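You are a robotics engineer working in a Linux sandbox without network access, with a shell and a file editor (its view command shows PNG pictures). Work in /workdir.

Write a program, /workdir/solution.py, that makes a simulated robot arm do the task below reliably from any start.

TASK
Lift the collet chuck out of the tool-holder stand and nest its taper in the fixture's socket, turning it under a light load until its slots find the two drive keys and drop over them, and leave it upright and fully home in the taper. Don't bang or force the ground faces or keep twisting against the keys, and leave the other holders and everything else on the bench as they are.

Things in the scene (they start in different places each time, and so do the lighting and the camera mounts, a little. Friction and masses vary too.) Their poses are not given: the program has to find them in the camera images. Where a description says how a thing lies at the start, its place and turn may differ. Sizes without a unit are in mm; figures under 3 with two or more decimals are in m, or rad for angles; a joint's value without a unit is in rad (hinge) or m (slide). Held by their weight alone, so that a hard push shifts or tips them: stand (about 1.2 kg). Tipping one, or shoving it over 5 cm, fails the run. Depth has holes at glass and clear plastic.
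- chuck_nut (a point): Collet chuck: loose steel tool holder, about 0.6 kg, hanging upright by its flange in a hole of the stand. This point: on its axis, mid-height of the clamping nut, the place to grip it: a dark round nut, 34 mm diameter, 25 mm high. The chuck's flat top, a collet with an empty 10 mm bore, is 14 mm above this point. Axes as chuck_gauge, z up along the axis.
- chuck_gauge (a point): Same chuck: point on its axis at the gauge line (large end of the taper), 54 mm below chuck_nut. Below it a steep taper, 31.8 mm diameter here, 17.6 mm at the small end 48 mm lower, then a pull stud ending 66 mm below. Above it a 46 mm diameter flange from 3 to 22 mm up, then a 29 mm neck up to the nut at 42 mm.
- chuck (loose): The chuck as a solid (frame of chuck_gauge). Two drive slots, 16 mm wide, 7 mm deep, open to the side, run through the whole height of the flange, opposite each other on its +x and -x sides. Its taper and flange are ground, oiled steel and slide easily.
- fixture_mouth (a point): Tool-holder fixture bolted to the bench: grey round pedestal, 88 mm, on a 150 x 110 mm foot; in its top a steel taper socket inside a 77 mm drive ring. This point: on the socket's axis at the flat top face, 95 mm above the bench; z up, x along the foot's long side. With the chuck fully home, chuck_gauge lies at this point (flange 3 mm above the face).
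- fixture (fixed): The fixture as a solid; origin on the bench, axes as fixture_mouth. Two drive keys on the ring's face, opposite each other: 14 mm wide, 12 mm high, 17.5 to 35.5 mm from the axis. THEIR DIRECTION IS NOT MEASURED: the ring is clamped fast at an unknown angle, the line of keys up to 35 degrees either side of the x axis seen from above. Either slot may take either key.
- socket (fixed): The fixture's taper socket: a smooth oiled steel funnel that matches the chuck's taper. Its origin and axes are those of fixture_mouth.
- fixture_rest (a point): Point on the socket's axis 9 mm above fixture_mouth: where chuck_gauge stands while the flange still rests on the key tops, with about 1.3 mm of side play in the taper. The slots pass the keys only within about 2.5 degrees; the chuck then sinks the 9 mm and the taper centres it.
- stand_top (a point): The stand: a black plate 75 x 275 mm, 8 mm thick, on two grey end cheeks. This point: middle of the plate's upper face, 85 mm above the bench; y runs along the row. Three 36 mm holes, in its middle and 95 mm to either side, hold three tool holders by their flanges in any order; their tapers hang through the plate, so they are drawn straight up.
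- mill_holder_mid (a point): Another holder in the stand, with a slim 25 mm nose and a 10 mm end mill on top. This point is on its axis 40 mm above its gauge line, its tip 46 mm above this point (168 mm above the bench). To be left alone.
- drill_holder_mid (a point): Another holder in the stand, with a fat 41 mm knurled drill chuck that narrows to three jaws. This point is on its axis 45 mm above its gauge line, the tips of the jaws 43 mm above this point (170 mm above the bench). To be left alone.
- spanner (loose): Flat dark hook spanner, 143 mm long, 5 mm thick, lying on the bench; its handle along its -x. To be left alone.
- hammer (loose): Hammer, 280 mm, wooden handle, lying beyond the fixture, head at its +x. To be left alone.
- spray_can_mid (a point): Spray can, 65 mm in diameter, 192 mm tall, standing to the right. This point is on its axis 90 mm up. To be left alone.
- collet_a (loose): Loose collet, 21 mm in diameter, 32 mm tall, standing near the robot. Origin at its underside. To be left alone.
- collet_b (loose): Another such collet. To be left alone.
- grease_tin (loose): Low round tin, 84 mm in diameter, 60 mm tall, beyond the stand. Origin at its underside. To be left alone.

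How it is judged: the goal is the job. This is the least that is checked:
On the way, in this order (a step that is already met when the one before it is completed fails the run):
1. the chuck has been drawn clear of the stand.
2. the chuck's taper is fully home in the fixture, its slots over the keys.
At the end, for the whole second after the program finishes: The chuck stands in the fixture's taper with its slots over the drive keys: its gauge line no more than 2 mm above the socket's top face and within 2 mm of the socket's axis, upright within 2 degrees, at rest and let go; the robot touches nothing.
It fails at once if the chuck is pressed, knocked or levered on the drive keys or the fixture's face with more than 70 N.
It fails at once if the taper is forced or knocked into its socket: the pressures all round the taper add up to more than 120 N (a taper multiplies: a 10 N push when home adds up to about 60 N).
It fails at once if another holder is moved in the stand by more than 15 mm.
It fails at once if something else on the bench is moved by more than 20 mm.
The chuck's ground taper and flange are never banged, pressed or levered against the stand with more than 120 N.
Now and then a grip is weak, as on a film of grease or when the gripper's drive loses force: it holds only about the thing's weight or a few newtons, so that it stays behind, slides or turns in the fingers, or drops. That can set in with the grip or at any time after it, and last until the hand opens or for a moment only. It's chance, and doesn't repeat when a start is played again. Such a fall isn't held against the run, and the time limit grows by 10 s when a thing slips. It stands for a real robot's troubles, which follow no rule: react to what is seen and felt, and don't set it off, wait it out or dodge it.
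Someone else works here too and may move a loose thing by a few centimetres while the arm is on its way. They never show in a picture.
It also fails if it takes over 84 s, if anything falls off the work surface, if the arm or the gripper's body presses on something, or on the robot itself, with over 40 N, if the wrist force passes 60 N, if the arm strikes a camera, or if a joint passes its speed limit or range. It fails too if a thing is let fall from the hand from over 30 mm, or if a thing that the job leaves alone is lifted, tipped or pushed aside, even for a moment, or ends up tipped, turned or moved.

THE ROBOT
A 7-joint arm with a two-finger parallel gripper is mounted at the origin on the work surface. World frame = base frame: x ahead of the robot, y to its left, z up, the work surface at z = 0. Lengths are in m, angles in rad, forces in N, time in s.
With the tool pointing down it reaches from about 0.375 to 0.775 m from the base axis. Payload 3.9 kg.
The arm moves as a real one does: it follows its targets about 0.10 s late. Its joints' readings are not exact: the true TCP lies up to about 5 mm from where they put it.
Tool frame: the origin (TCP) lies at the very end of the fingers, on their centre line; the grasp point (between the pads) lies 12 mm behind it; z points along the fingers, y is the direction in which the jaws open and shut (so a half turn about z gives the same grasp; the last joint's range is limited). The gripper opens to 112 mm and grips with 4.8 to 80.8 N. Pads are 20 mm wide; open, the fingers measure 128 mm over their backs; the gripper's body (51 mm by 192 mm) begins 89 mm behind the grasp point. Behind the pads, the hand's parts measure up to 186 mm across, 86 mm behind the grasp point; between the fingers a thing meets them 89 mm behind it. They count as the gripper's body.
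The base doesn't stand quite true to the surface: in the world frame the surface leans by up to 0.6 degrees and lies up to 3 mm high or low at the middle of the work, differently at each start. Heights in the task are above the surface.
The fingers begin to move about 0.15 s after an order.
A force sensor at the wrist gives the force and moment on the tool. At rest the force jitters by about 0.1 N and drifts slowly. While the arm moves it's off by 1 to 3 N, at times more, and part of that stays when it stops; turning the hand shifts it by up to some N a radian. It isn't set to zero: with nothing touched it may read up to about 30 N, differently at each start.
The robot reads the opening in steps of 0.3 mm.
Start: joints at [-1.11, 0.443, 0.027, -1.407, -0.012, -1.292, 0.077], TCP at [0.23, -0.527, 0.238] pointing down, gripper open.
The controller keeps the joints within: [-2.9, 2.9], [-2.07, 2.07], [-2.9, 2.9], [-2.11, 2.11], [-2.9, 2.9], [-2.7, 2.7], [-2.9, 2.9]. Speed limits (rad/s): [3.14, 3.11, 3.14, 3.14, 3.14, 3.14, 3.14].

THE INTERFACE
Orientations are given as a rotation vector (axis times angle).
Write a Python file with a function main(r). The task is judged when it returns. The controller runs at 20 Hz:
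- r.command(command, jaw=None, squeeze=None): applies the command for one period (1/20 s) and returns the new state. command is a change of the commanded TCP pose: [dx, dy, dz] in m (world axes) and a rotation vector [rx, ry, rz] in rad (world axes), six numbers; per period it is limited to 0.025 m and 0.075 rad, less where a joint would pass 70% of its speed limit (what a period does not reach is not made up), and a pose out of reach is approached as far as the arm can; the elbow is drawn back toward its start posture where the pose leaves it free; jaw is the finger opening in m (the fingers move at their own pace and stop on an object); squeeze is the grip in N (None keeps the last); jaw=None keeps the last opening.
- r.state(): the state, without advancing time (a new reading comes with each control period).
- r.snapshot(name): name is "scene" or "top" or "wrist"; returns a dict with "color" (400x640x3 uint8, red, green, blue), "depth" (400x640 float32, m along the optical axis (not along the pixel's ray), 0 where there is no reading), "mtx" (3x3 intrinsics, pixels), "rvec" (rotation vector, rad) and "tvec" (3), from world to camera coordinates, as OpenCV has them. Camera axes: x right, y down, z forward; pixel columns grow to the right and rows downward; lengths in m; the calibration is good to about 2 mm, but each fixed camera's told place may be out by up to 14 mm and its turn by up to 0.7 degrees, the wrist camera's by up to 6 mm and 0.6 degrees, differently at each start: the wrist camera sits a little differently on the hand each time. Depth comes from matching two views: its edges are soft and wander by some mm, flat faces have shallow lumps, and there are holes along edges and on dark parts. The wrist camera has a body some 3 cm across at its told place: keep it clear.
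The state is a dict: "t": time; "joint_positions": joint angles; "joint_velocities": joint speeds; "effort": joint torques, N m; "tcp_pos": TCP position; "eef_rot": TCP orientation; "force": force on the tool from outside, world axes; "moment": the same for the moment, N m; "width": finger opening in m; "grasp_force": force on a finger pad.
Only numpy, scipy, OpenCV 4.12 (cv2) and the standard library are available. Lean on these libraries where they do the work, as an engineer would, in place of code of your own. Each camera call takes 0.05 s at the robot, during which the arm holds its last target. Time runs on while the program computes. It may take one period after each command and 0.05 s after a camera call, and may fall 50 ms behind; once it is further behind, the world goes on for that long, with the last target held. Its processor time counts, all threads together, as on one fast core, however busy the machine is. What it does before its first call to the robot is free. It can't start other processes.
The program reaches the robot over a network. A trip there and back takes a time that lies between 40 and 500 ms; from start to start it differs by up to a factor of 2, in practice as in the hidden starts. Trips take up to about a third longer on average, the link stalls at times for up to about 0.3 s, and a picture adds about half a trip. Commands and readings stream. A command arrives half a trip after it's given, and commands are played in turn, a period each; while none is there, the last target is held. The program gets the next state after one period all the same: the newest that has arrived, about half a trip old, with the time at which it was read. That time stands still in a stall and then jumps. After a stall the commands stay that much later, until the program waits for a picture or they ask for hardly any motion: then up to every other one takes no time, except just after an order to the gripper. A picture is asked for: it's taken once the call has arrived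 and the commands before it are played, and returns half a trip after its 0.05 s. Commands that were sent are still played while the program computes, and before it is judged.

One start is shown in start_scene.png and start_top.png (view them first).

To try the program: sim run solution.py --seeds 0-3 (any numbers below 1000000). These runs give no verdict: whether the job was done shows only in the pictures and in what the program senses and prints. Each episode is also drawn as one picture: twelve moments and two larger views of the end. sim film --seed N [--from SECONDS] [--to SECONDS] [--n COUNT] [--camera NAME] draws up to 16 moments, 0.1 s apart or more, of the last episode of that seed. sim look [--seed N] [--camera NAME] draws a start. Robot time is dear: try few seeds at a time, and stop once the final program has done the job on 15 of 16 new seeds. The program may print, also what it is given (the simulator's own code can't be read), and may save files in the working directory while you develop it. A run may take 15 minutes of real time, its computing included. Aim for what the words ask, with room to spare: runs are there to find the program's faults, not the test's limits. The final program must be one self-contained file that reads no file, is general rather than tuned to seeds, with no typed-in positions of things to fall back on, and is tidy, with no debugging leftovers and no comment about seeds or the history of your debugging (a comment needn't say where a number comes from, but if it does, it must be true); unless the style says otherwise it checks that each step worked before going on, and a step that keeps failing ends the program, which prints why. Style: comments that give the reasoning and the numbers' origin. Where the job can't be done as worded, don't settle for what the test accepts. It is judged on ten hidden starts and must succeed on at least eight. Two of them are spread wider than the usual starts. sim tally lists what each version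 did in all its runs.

View /workdir/start_scene.png

View /workdir/start_top.png

```bash
cd /workdir; ls -la; sim --help; sim run --help; sim look --help; sim film --help; nproc; python3 -V
```

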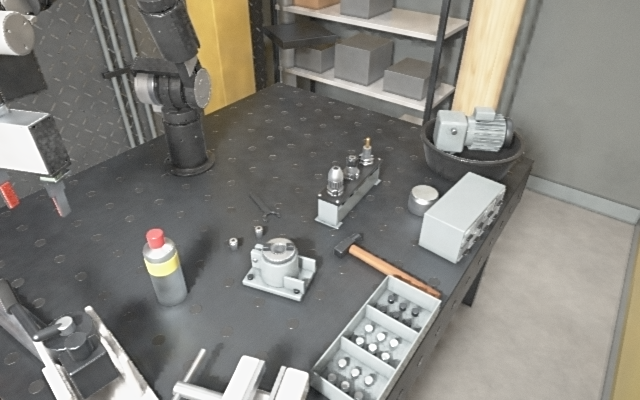

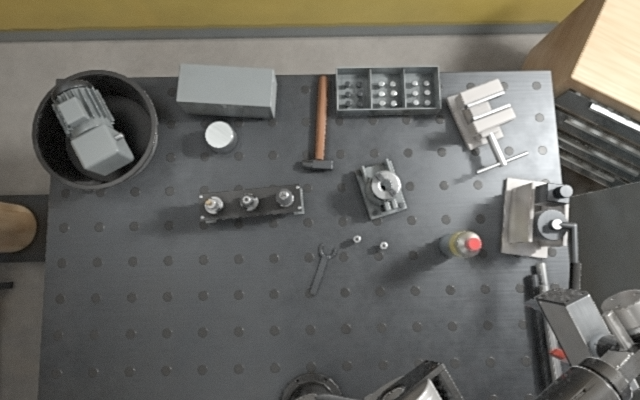

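```text
total 708
drwxr-xr-x  3 agent agent   4096 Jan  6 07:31 .
drwxr-xr-x 23 root  root    4096 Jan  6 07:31 ..
drwxr-xr-x  2 agent agent   4096 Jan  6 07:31 pics
-rw-r--r--  1 agent agent 364732 Jan  1  1970 start_scene.png
-rw-r--r--  1 agent agent 342134 Jan  1  1970 start_top.png
usage: sim [-h] {run,look,film,tally} ...

positional arguments:
  {run,look,film,tally}

options:
  -h, --help            show this help message and exit
usage: sim run [-h] [--seeds SEEDS] [--film] program

positional arguments:
  program

options:
  -h, --help     show this help message and exit
  --seeds SEEDS
  --film
usage: sim look [-h] [--seed SEED] [--camera CAMERA]

options:
  -h, --help       show this help message and exit
  --seed SEED
  --camera CAMERA
usage: sim film [-h] [--seed SEED] [--from START] [--to STOP] [--n N]
                [--camera CAMERA]

options:
  -h, --help       show this help message and exit
  --seed SEED
  --from START
  --to STOP
  --n N
  --camera CAMERA
4
Python 3.13.15
```

```bash
cd /workdir; mkdir -p d; cat > cap0.py <<'E'
import numpy as np, pickle, time
def main(r):
    s=r.state(); print(s)
    out={'s':s}
    for n in ('top','scene','wrist'):
        out[n]=r.snapshot(n); print(n,r.state()['t'],out[n]['mtx'],out[n]['rvec'],out[n]['tvec'])
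    pickle.dump(out,open('d/c0_%d.pkl'%(time.time()*10),'wb'))
E
sim run cap0.py --seeds 0-3; ls d pics; sim tally
```

```text
seed 0: ran (1.64 s)
  peaks (forces smoothed over 0.04 s; joint_speed as a share of its limit): {'wrist_N': 0.15, 'joint_speed': 0.0}
  printed:
    {'t': 0.0, 'joint_positions': array([-1.11010283,  0.4435149 ,  0.02749433, -1.40801846, -0.01210113,
           -1.29161932,  0.07701187]), 'joint_velocities': array([-7.85081348e-04, -3.05230844e-04, -4.13299535e-04,  5.12170013e-04,
            2.49097014e-05, -6.24381049e-05,  4.66171207e-04]), 'effort': array([-1.25550425e-01, -4.06594308e+01, -1.45272559e+00,  1.78617965e+01,
           -7.16889699e-01,  1.36783029e-02,  2.46257316e-02]), 'tcp_pos': array([ 0.23005718, -0.52656984,  0.23783863]), 'eef_rot': array([-2.62806119e+00,  1.71981057e+00,  1.78990653e-03]), 'force': array([  6.31978784,  12.04053075, -20.16112005]), 'moment': array([ 0.38158313, -0.02123015,  0.10556369]), 'grasp_force': 0.0, 'width': 0.112176}
    top 0.1 [[434.02522048   0.         314.88064553]
     [  0.         434.02522048 195.29342595]
     [  0.           0.           1.        ]] [ 2.13986357 -2.16848786  0.13323075] [-0.01579129  0.58678307  1.17643157]
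    scene 0.2083 [[422.69579504   0.         323.75177324]
     [  0.         422.69579504 193.50023427]
     [  0.           0.           1.        ]] [ 2.12455657  0.69422309 -0.34153254] [-0.44846241 -0.11462356  1.46876579]
    wrist 0.325 [[282.57405085   0.         317.79605275]
     [  0.         282.57405085 199.4647803 ]
     [  0.           0.           1.        ]] [-0.62664147  2.9997891   0.38888558] [0.00877969 0.5234722  0.5806285 ]
seed 1: ran (1.77 s)
  peaks (forces smoothed over 0.04 s; joint_speed as a share of its limit): {'wrist_N': 0.02, 'joint_speed': 0.0}
  printed:
    {'t': 0.0, 'joint_positions': array([-1.11010707,  0.44352289,  0.02747581, -1.40803317, -0.01210262,
           -1.29159796,  0.07699675]), 'joint_velocities': array([-6.71072672e-04, -3.47250378e-07,  7.40176853e-04,  6.96352653e-04,
            3.88721263e-04, -5.35308472e-05,  3.92303839e-04]), 'effort': array([ 2.17595281e-01, -4.07086777e+01, -1.29828018e+00,  1.30719350e+01,
           -6.64839050e-01,  1.94128608e-02,  2.41462138e-02]), 'tcp_pos': array([ 0.23004517, -0.52657427,  0.23782946]), 'eef_rot': array([-2.62806269e+00,  1.71982143e+00,  1.79891496e-03]), 'force': array([  1.76372122, -11.55423822,  -5.20085854]), 'moment': array([ 0.02915708, -0.00415956,  0.0071333 ]), 'grasp_force': 0.0, 'width': 0.112176}
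    top 0.125 [[434.02522048   0.         314.88064553]
     [  0.         434.02522048 195.29342595]
     [  0.           0.           1.        ]] [ 2.1298012  -2.17353196  0.13131045] [0.0127881  0.57301156 1.19070211]
    scene 0.2833 [[422.69579504   0.         323.75177324]
     [  0.         422.69579504 193.50023427]
     [  0.           0.           1.        ]] [ 2.09585746  0.67553312 -0.34747123] [-0.45865113 -0.11466403  1.45661862]
    wrist 0.4417 [[282.57405085   0.         317.79605275]
     [  0.         282.57405085 199.4647803 ]
     [  0.           0.           1.        ]] [-0.62661151  2.99978816  0.38889214] [0.00877925 0.52346651 0.58063395]
seed 2: ran (1.74 s)
  peaks (forces smoothed over 0.04 s; joint_speed as a share of its limit): {'wrist_N': 0.02, 'joint_speed': 0.0}
  printed:
    {'t': 0.0, 'joint_positions': array([-1.11008203,  0.44352149,  0.02749069, -1.40802612, -0.01210606,
           -1.29159295,  0.07700194]), 'joint_velocities': array([ 3.98146655e-04,  1.82249486e-04,  2.65649384e-04, -7.65690951e-04,
            3.89638263e-04,  3.81314365e-04, -3.70314836e-05]), 'effort': array([-2.05079845e-01, -4.06320528e+01, -1.51233006e+00,  1.30531895e+01,
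           -7.16298982e-01,  1.63481085e-02, -4.30905596e-03]), 'tcp_pos': array([ 0.23006743, -0.52657129,  0.23783237]), 'eef_rot': array([-2.62809538e+00,  1.71977872e+00,  1.77789784e-03]), 'force': array([ -0.47346279,  -4.34068705, -17.32186051]), 'moment': array([ 0.11763243, -0.25339423,  0.05932355]), 'grasp_force': 0.0, 'width': 0.112176}
    top 0.1167 [[434.02522048   0.         314.88064553]
     [  0.         434.02522048 195.29342595]
     [  0.           0.           1.        ]] [ 2.17351207 -2.14245131  0.16666209] [-0.029981    0.59064209  1.19686078]
    scene 0.2583 [[422.69579504   0.         323.75177324]
     [  0.         422.69579504 193.50023427]
     [  0.           0.           1.        ]] [ 2.12868416  0.69316509 -0.36098453] [-0.44874877 -0.13210545  1.45931802]
    wrist 0.4083 [[282.57405085   0.         317.79605275]
     [  0.         282.57405085 199.4647803 ]
     [  0.           0.           1.        ]] [-0.62664764  2.99978599  0.38889543] [0.00879269 0.52345719 0.5806366 ]
seed 3: ran (1.72 s)
  peaks (forces smoothed over 0.04 s; joint_speed as a share of its limit): {'wrist_N': 0.03, 'joint_speed': 0.0}
  printed:
    {'t': 0.0, 'joint_positions': array([-1.11008479,  0.44352543,  0.02748838, -1.40802611, -0.01208572,
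           -1.29159837,  0.07700443]), 'joint_velocities': array([ 8.68342003e-05,  2.29328134e-04, -4.61490659e-04, -6.64987206e-04,
            1.83518470e-04, -1.25314712e-03, -4.64591136e-04]), 'effort': array([-3.16070983e-01, -4.09455452e+01, -1.60204572e+00,  1.29836388e+01,
           -7.29942607e-01,  1.03172855e-02,  2.97889925e-02]), 'tcp_pos': array([ 0.23006976, -0.52656701,  0.23782931]), 'eef_rot': array([-2.62806677e+00,  1.71978431e+00,  1.77666977e-03]), 'force': array([5.70619686, 0.03837196, 0.65265045]), 'moment': array([-0.00645875, -0.07642982,  0.04253923]), 'grasp_force': 0.0, 'width': 0.112176}
    top 0.1167 [[434.02522048   0.         314.88064553]
     [  0.         434.02522048 195.29342595]
     [  0.           0.           1.        ]] [ 2.18551254 -2.13510914  0.11303969] [-0.01552613  0.56114953  1.20802027]
    scene 0.25 [[422.69579504   0.         323.75177324]
     [  0.         422.69579504 193.50023427]
     [  0.           0.           1.        ]] [ 2.13510147  0.71105732 -0.34288043] [-0.44417174 -0.15682816  1.46408727]
    wrist 0.3917 [[282.57405085   0.         317.79605275]
     [  0.         282.57405085 199.4647803 ]
     [  0.           0.           1.        ]] [-0.62666308  2.99978597  0.38889595] [0.00878646 0.52346781 0.58062944]
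4 run
d:
c0_17992207186.pkl
c0_17992207189.pkl
c0_17992207192.pkl

pics:
version 1, cap0.py: 4 runs, on seeds 0-3; peak wrist force 0 N, highest fall 0 mm, largest shift of a thing to be left alone 0 mm
The program as it stands hasn't run.
```

```bash
cd /workdir; cat > v0.py <<'E'
import pickle,glob,numpy as np,cv2
from scipy.spatial.transform import Rotation as R
rows=[]
for f in sorted(glob.glob('d/c0_*')):
    o=pickle.load(open(f,'rb'))
    s=o['s'];w=o['wrist']
    Rc=R.from_rotvec(w['rvec']).as_matrix(); C=-Rc.T@w['tvec']
    Rt=R.from_rotvec(s['eef_rot']).as_matrix()
    print(Rt.T@(C-s['tcp_pos'])); print(Rt.T@Rc.T); print(Rt)
    row=[]
    for n in('top',):
        c=o[n];Rc=R.from_rotvec(c['rvec']).as_matrix(); K=c['mtx']
        print(-Rc.T@c['tvec'])
        v,u=np.mgrid[:400,:640];d=c['depth']
        P=(np.dstack([(u-K[0,2])/K[0,0]*d,(v-K[1,2])/K[1,1]*d,d])-c['tvec'])@Rc
        z=cv2.applyColorMap(np.clip((P[...,2]+.02)/.22*255,0,255).astype('u1'),cv2.COLORMAP_TURBO);z[d==0]=0
        row+=[c['color'][...,::-1],z]
    row.append(w['color'][...,::-1])
    rows.append(np.hstack(row))
cv2.imwrite('v.png',np.vstack(rows))
E
python3 v0.py
```

View /workdir/v.png

```text
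[ 0.0793109  -0.00871792 -0.19024969]
[[-1.64426392e-05 -9.67303958e-01 -2.53619899e-01]
 [ 9.99999999e-01 -6.72775054e-06 -3.91722394e-05]
 [ 3.61851708e-05 -2.53619900e-01  9.67303957e-01]]
[[ 4.00336186e-01 -9.16368210e-01 -4.92731001e-04]
 [-9.16367272e-01 -4.00336482e-01  1.31319248e-03]
 [-1.40062604e-03 -7.41959048e-05 -9.99999016e-01]]
[ 0.42321529 -0.01301229  1.26299736]
[ 0.07930194 -0.00871934 -0.19025516]
[[-3.86895266e-05 -9.67301080e-01 -2.53630872e-01]
 [ 9.99999998e-01 -2.48079689e-05 -5.79296649e-05]
 [ 4.97433607e-05 -2.53630874e-01  9.67301079e-01]]
[[ 4.00348051e-01 -9.16363019e-01 -5.04819320e-04]
 [-9.16362105e-01 -4.00348365e-01  1.29614387e-03]
 [-1.38984190e-03 -5.63113757e-05 -9.99999033e-01]]
[ 0.42144153 -0.00186226  1.26673448]
[ 0.0793136  -0.00871867 -0.19025448]
[[-2.67721137e-05 -9.67304597e-01 -2.53617460e-01]
 [ 9.99999999e-01 -1.44886674e-05 -5.03007917e-05]
 [ 4.49816080e-05 -2.53617461e-01  9.67304596e-01]]
[[ 4.00316741e-01 -9.16376693e-01 -5.13832077e-04]
 [-9.16375762e-01 -4.00317067e-01  1.30678987e-03]
 [-1.40320753e-03 -5.22666019e-05 -9.99999014e-01]]
[ 0.41561257 -0.0055134   1.2543975 ]
```

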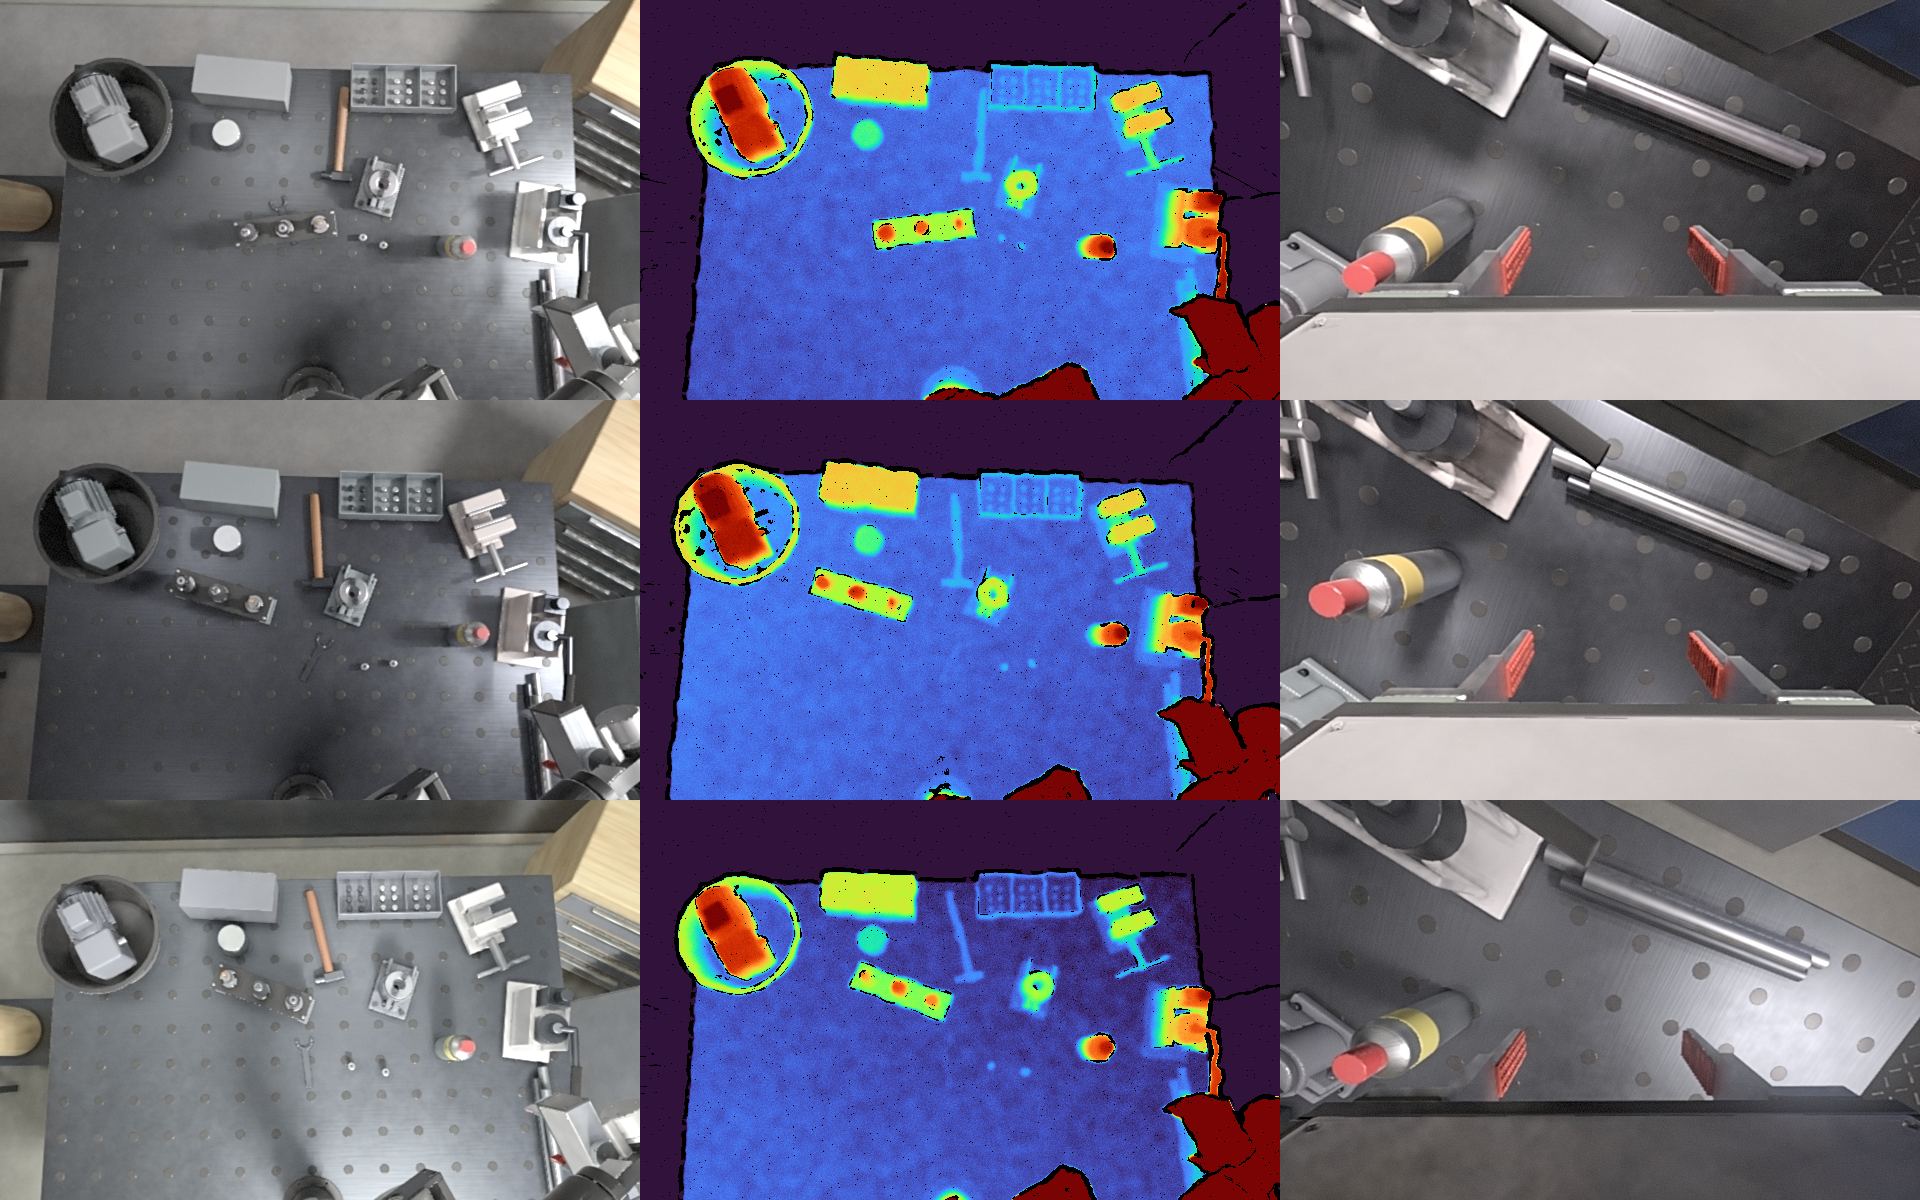

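```bash
cd /workdir; cat > lib0.py <<'E'
import numpy as np, cv2
from scipy.spatial.transform import Rotation as Rot
DT=0.05
def cloud(c):
    K=c['mtx'];d=c['depth'];v,u=np.mgrid[:400,:640]
    Rc=Rot.from_rotvec(c['rvec']).as_matrix()
    P=(np.dstack([(u-K[0,2])/K[0,0]*d,(v-K[1,2])/K[1,1]*d,d])-c['tvec'])@Rc
    return P[d>0]
def plane(P):
    Q=P[::7];A=np.c_[Q[:,:2],np.ones(len(Q))]
    k=np.array([0,0,np.median(Q[np.abs(Q[:,2])<.04,2])])
    for tol in(.02,.01,.006,.004):
        m=np.abs(Q[:,2]-A@k)<tol;k=np.linalg.lstsq(A[m],Q[m,2],rcond=None)[0]
    return k
def coarse(c):
    P=cloud(c);P=P[(P[:,0]>.2)&(P[:,0]<.9)&(abs(P[:,1])<.6)]
    k=plane(P);h=P[:,2]-P[:,:2]@k[:2]-k[2]
    g=.004;m=(h>.065)&(h<.2)
    ij=((P[m,:2]-[.2,-.6])/g).astype(int);G=np.zeros((176,301),'u1');G[ij[:,0],ij[:,1]]=1
    G=cv2.morphologyEx(G,cv2.MORPH_CLOSE,np.ones((3,3)))
    n,L=cv2.connectedComponents(G);lab=L[ij[:,0],ij[:,1]];st=[];fx=[]
    for i in range(1,n):
        Q=P[m][lab==i];hh=h[m][lab==i]
        if len(Q)<150: continue
        ctr,(a,b),ang=cv2.minAreaRect((Q[:,:2]*1000).astype('f4'))
        if a<b:a,b,ang=b,a,ang+90
        med=np.median(hh)*1000
        st.append((abs(a-275)+abs(b-75)+2*abs(med-85),np.array(ctr)/1000,np.radians(ang)))
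        fx.append((abs(a-88)+abs(b-88)+2*abs(med-92)+abs(np.percentile(hh,95)*1000-100),np.median(Q[hh>.085,:2],0) if (hh>.085).any() else 0))
    return min(st,key=lambda t:t[0]),min(fx,key=lambda t:t[0]),k
def down(yaw): return Rot.from_euler('z',yaw)*Rot.from_euler('x',np.pi)
class Arm:
    def __init__(s,r):
        s.r=r;s.s=r.state();s.p=s.s['tcp_pos'].copy();s.R=Rot.from_rotvec(s.s['eef_rot']);s.log=[]
        x=s.R.as_matrix()[:,0];s.yaw=np.arctan2(x[1],x[0])
    def step(s,p=None,yaw=None,**k):
        p=s.p if p is None else np.array(p,float);yaw=s.yaw if yaw is None else yaw;R=down(yaw)
        s.s=s.r.command(np.r_[p-s.p,(R*s.R.inv()).as_rotvec()],**k);s.p=p;s.R=R;s.yaw=yaw
        s.log.append(dict(s.s,cp=p,cyaw=yaw));return s.s
    def move(s,p,yaw=None,v=.3,w=1.1):
        p0,y0=s.p,s.yaw;p=np.array(p,float);yaw=y0 if yaw is None else yaw
        n=int(max(np.linalg.norm(p-p0)/v*1.5,abs(yaw-y0)/w*1.5,.3)/DT)+1
        for i in range(1,n+1):
            u=i/n;u=u*u*(3-2*u);s.step(p0+(p-p0)*u,y0+(yaw-y0)*u)
    def wait(s,t,**k):
        for i in range(int(t/DT)):s.step(**k);k={}
E
cat > cap1b.py <<'E'
import pickle,time
def main(r):
    a=Arm(r);top=r.snapshot('top');st,fx,k=coarse(top);print(st,fx,k)
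    out=dict(top=top,st=st,fx=fx,k=k,fv=[],sv=[])
    def shot(l):
        a.wait(.4);c=r.snapshot('wrist');a.step();c['s']=a.s;c['cp']=a.p;c['cyaw']=a.yaw;l.append(c);print(a.s['t'],(a.s['tcp_pos']-a.p).round(4),a.s['joint_positions'].round(2),a.s['force'].round(1))
    a.move(a.p+[0,0,.05]);F=fx[1]
    a.move([*F,.29],-np.pi/2);a.move([*F,.14]);shot(out['fv'])
    for y in(0,np.pi/2): a.move([*F,.14],y);shot(out['fv'])
    a.move([*F,.21]);S=st[1];ang=(st[2])%np.pi;u=np.array([np.cos(ang),np.sin(ang)])
    a.move([*S,.21],ang-np.pi/2);shot(out['sv'])
    for i in(-1,0,1):
        a.move([*(S+i*.095*u),.195],ang-np.pi/2);shot(out['sv'])
    a.move([*S,.195],ang);shot(out['sv'])
    a.move([*S,.195],ang-np.pi);shot(out['sv'])
    out['log']=a.log
    pickle.dump(out,open('d/c1_%d.pkl'%(abs(S[0])*1e5),'wb'))
E
cat lib0.py cap1b.py > cap1.py
python3 -c "
from lib0 import *
import glob,pickle
for f in glob.glob('d/c0*'):print(coarse(pickle.load(open(f,'rb'))['top']))"
sim run cap1.py --seeds 0-2
```

```text
((np.float64(7.744813506237449), array([0.58485205, 0.23840211]), np.float64(1.2936237084452102)), (np.float64(28.436970696144044), array([ 0.59289744, -0.1238579 ])), array([0.00744533, 0.00940027, 0.0024873 ]))
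((np.float64(4.326451573296708), array([0.58512872, 0.15151448]), np.float64(1.1980332695423421)), (np.float64(39.88687757303896), array([ 0.58678535, -0.22689555])), array([-0.01014333,  0.01013538,  0.00085439]))
((np.float64(5.035132155550684), array([0.46347836, 0.08196608]), np.float64(1.7318652249845137)), (np.float64(30.10977363100831), array([ 0.58943319, -0.18119698])), array([ 0.00836588, -0.00482491,  0.00259747]))
seed 0: ran (25.89 s)
  peaks (forces smoothed over 0.04 s; joint_speed as a share of its limit): {'wrist_N': 2.18, 'joint_speed': 0.4}
  printed:
    (np.float64(7.018055178933537), array([0.65935852, 0.17608614]), np.float64(0.9620261974264466)) (np.float64(25.267070261954444), array([ 0.59423977, -0.12791949])) [-0.00187576  0.00765492  0.00421797]
    4.4167 [ 0.0004 -0.0005  0.0014] [-0.21  0.57  0.09 -1.46 -0.06 -1.11  1.47] [  6.8  12.3 -20.4]
    7.1333 [-0.0004 -0.0006  0.0003] [-0.32  0.55  0.26 -1.5  -0.15 -1.11 -0.03] [  4.3  11.7 -20.2]
    9.85 [ 0.0004 -0.0007  0.003 ] [-0.36  0.54  0.32 -1.51 -0.18 -1.11 -1.57] [  5.3   9.1 -20. ]
    13.7667 [0.0007 0.001  0.001 ] [ 0.33  0.71 -0.03 -1.04  0.02 -1.39  0.92] [  5.5  12.1 -20.3]
    14.8333 [-0.0003  0.0004 -0.    ] [ 0.25  0.57 -0.05 -1.33  0.03 -1.24  0.81] [  5.2  12.1 -20.4]
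    15.9 [ 0.0002 -0.0009  0.0013] [ 0.3   0.7   0.04 -1.09 -0.03 -1.35  0.94] [  5.3  12.4 -20.4]
    16.9667 [-0.0009  0.0021 -0.0022] [ 0.35  0.89  0.14 -0.72 -0.11 -1.53  1.05] [  5.3  11.8 -20.5]
    19.6833 [-0.0011 -0.0014  0.0016] [ 0.17  0.66  0.27 -1.15 -0.17 -1.35 -0.54] [  4.6  10.6 -20.1]
    24.55 [-0.0002 -0.0003  0.0007] [ 0.38  0.74 -0.13 -1.04  0.09 -1.37  2.45] [  7.3  11.3 -20.2]
seed 1: ran (25.72 s)
  peaks (forces smoothed over 0.04 s; joint_speed as a share of its limit): {'wrist_N': 2.19, 'joint_speed': 0.43}
  printed:
    (np.float64(4.326451573296708), array([0.58512872, 0.15151448]), np.float64(1.1980332695423421)) (np.float64(39.88687757303896), array([ 0.58678535, -0.22689555])) [-0.01014333  0.01013538  0.00085439]
    4.1417 [ 0.0003 -0.0004  0.0012] [-0.36  0.62  0.08 -1.38 -0.05 -1.14  1.3 ] [  1.4 -11.   -5.4]
    6.9 [-0.0002 -0.0006  0.0004] [-0.48  0.59  0.27 -1.43 -0.16 -1.14 -0.18] [  2.3 -10.2  -5.4]
    9.6667 [ 0.0002 -0.0007  0.0029] [-0.52  0.58  0.33 -1.44 -0.2  -1.15 -1.73] [ 1.2 -9.5 -5. ]
    13.3333 [0.0005 0.001  0.0014] [ 0.35  0.54 -0.04 -1.34  0.02 -1.26  0.67] [  2.5 -10.5  -5. ]
    14.45 [-0.     -0.0006  0.0005] [ 0.23  0.45 -0.07 -1.52  0.03 -1.17  0.53] [  1.7 -10.4  -5.5]
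    15.5667 [ 0.     -0.0004  0.001 ] [ 0.32  0.54 -0.   -1.38 -0.   -1.23  0.69] [  2.3 -10.9  -5.5]
    16.6833 [-0.0006  0.0012 -0.001 ] [ 0.4   0.66  0.06 -1.17 -0.04 -1.32  0.83] [  2.  -10.6  -4.9]
    19.4417 [-0.0014 -0.0014  0.0011] [ 0.17  0.5   0.22 -1.43 -0.11 -1.23 -0.79] [ 1.8 -9.8 -5.5]
    24.35 [-0.0002 -0.0003  0.0007] [ 0.44  0.59 -0.21 -1.33  0.12 -1.24  2.17] [  1.  -11.5  -4.9]
seed 2: ran (25.83 s)
  peaks (forces smoothed over 0.04 s; joint_speed as a share of its limit): {'wrist_N': 2.18, 'joint_speed': 0.44}
  printed:
    (np.float64(7.744813506237449), array([0.58485205, 0.23840211]), np.float64(1.2936237084452102)) (np.float64(28.436970696144044), array([ 0.59289744, -0.1238579 ])) [0.00744533 0.00940027 0.0024873 ]
    4.5083 [ 0.0004 -0.0005  0.0014] [-0.2   0.57  0.09 -1.47 -0.06 -1.11  1.47] [ -0.1  -4.5 -16.8]
    7.2583 [-0.0004 -0.0006  0.0004] [-0.31  0.55  0.26 -1.51 -0.15 -1.11 -0.02] [ -1.   -4.2 -17.2]
    10.0083 [ 0.0004 -0.0007  0.003 ] [-0.36  0.54  0.32 -1.52 -0.18 -1.11 -1.57] [ -1.1  -4.2 -17.5]
    13.5083 [0.0002 0.0013 0.0015] [ 0.46  0.59 -0.02 -1.25  0.01 -1.3   0.72] [ -0.6  -4.2 -17.1]
    14.6 [ 0.0001 -0.0012  0.0004] [ 0.35  0.49 -0.04 -1.45  0.02 -1.2   0.58] [ -0.3  -3.8 -17.2]
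    15.7 [ 0.0001 -0.0006  0.0011] [ 0.43  0.59  0.02 -1.29 -0.01 -1.27  0.74] [ -0.4  -4.1 -17. ]
    16.7917 [-0.001   0.0012 -0.0011] [ 0.51  0.72  0.09 -1.05 -0.06 -1.37  0.86] [ -0.3  -4.5 -17.5]
    19.5417 [-0.0013 -0.0016  0.001 ] [ 0.3   0.55  0.25 -1.34 -0.13 -1.26 -0.75] [ -1.   -3.9 -17.9]
    24.4667 [-0.0002 -0.0004  0.0007] [ 0.55  0.64 -0.18 -1.23  0.11 -1.28  2.22] [ -0.4  -4.9 -17.2]
seed 0 drawn, picture: /workdir/pics/film_7_0.png
seed 1 drawn, picture: /workdir/pics/film_7_1.png
seed 2 drawn, picture: /workdir/pics/film_7_2.png
3 run
```

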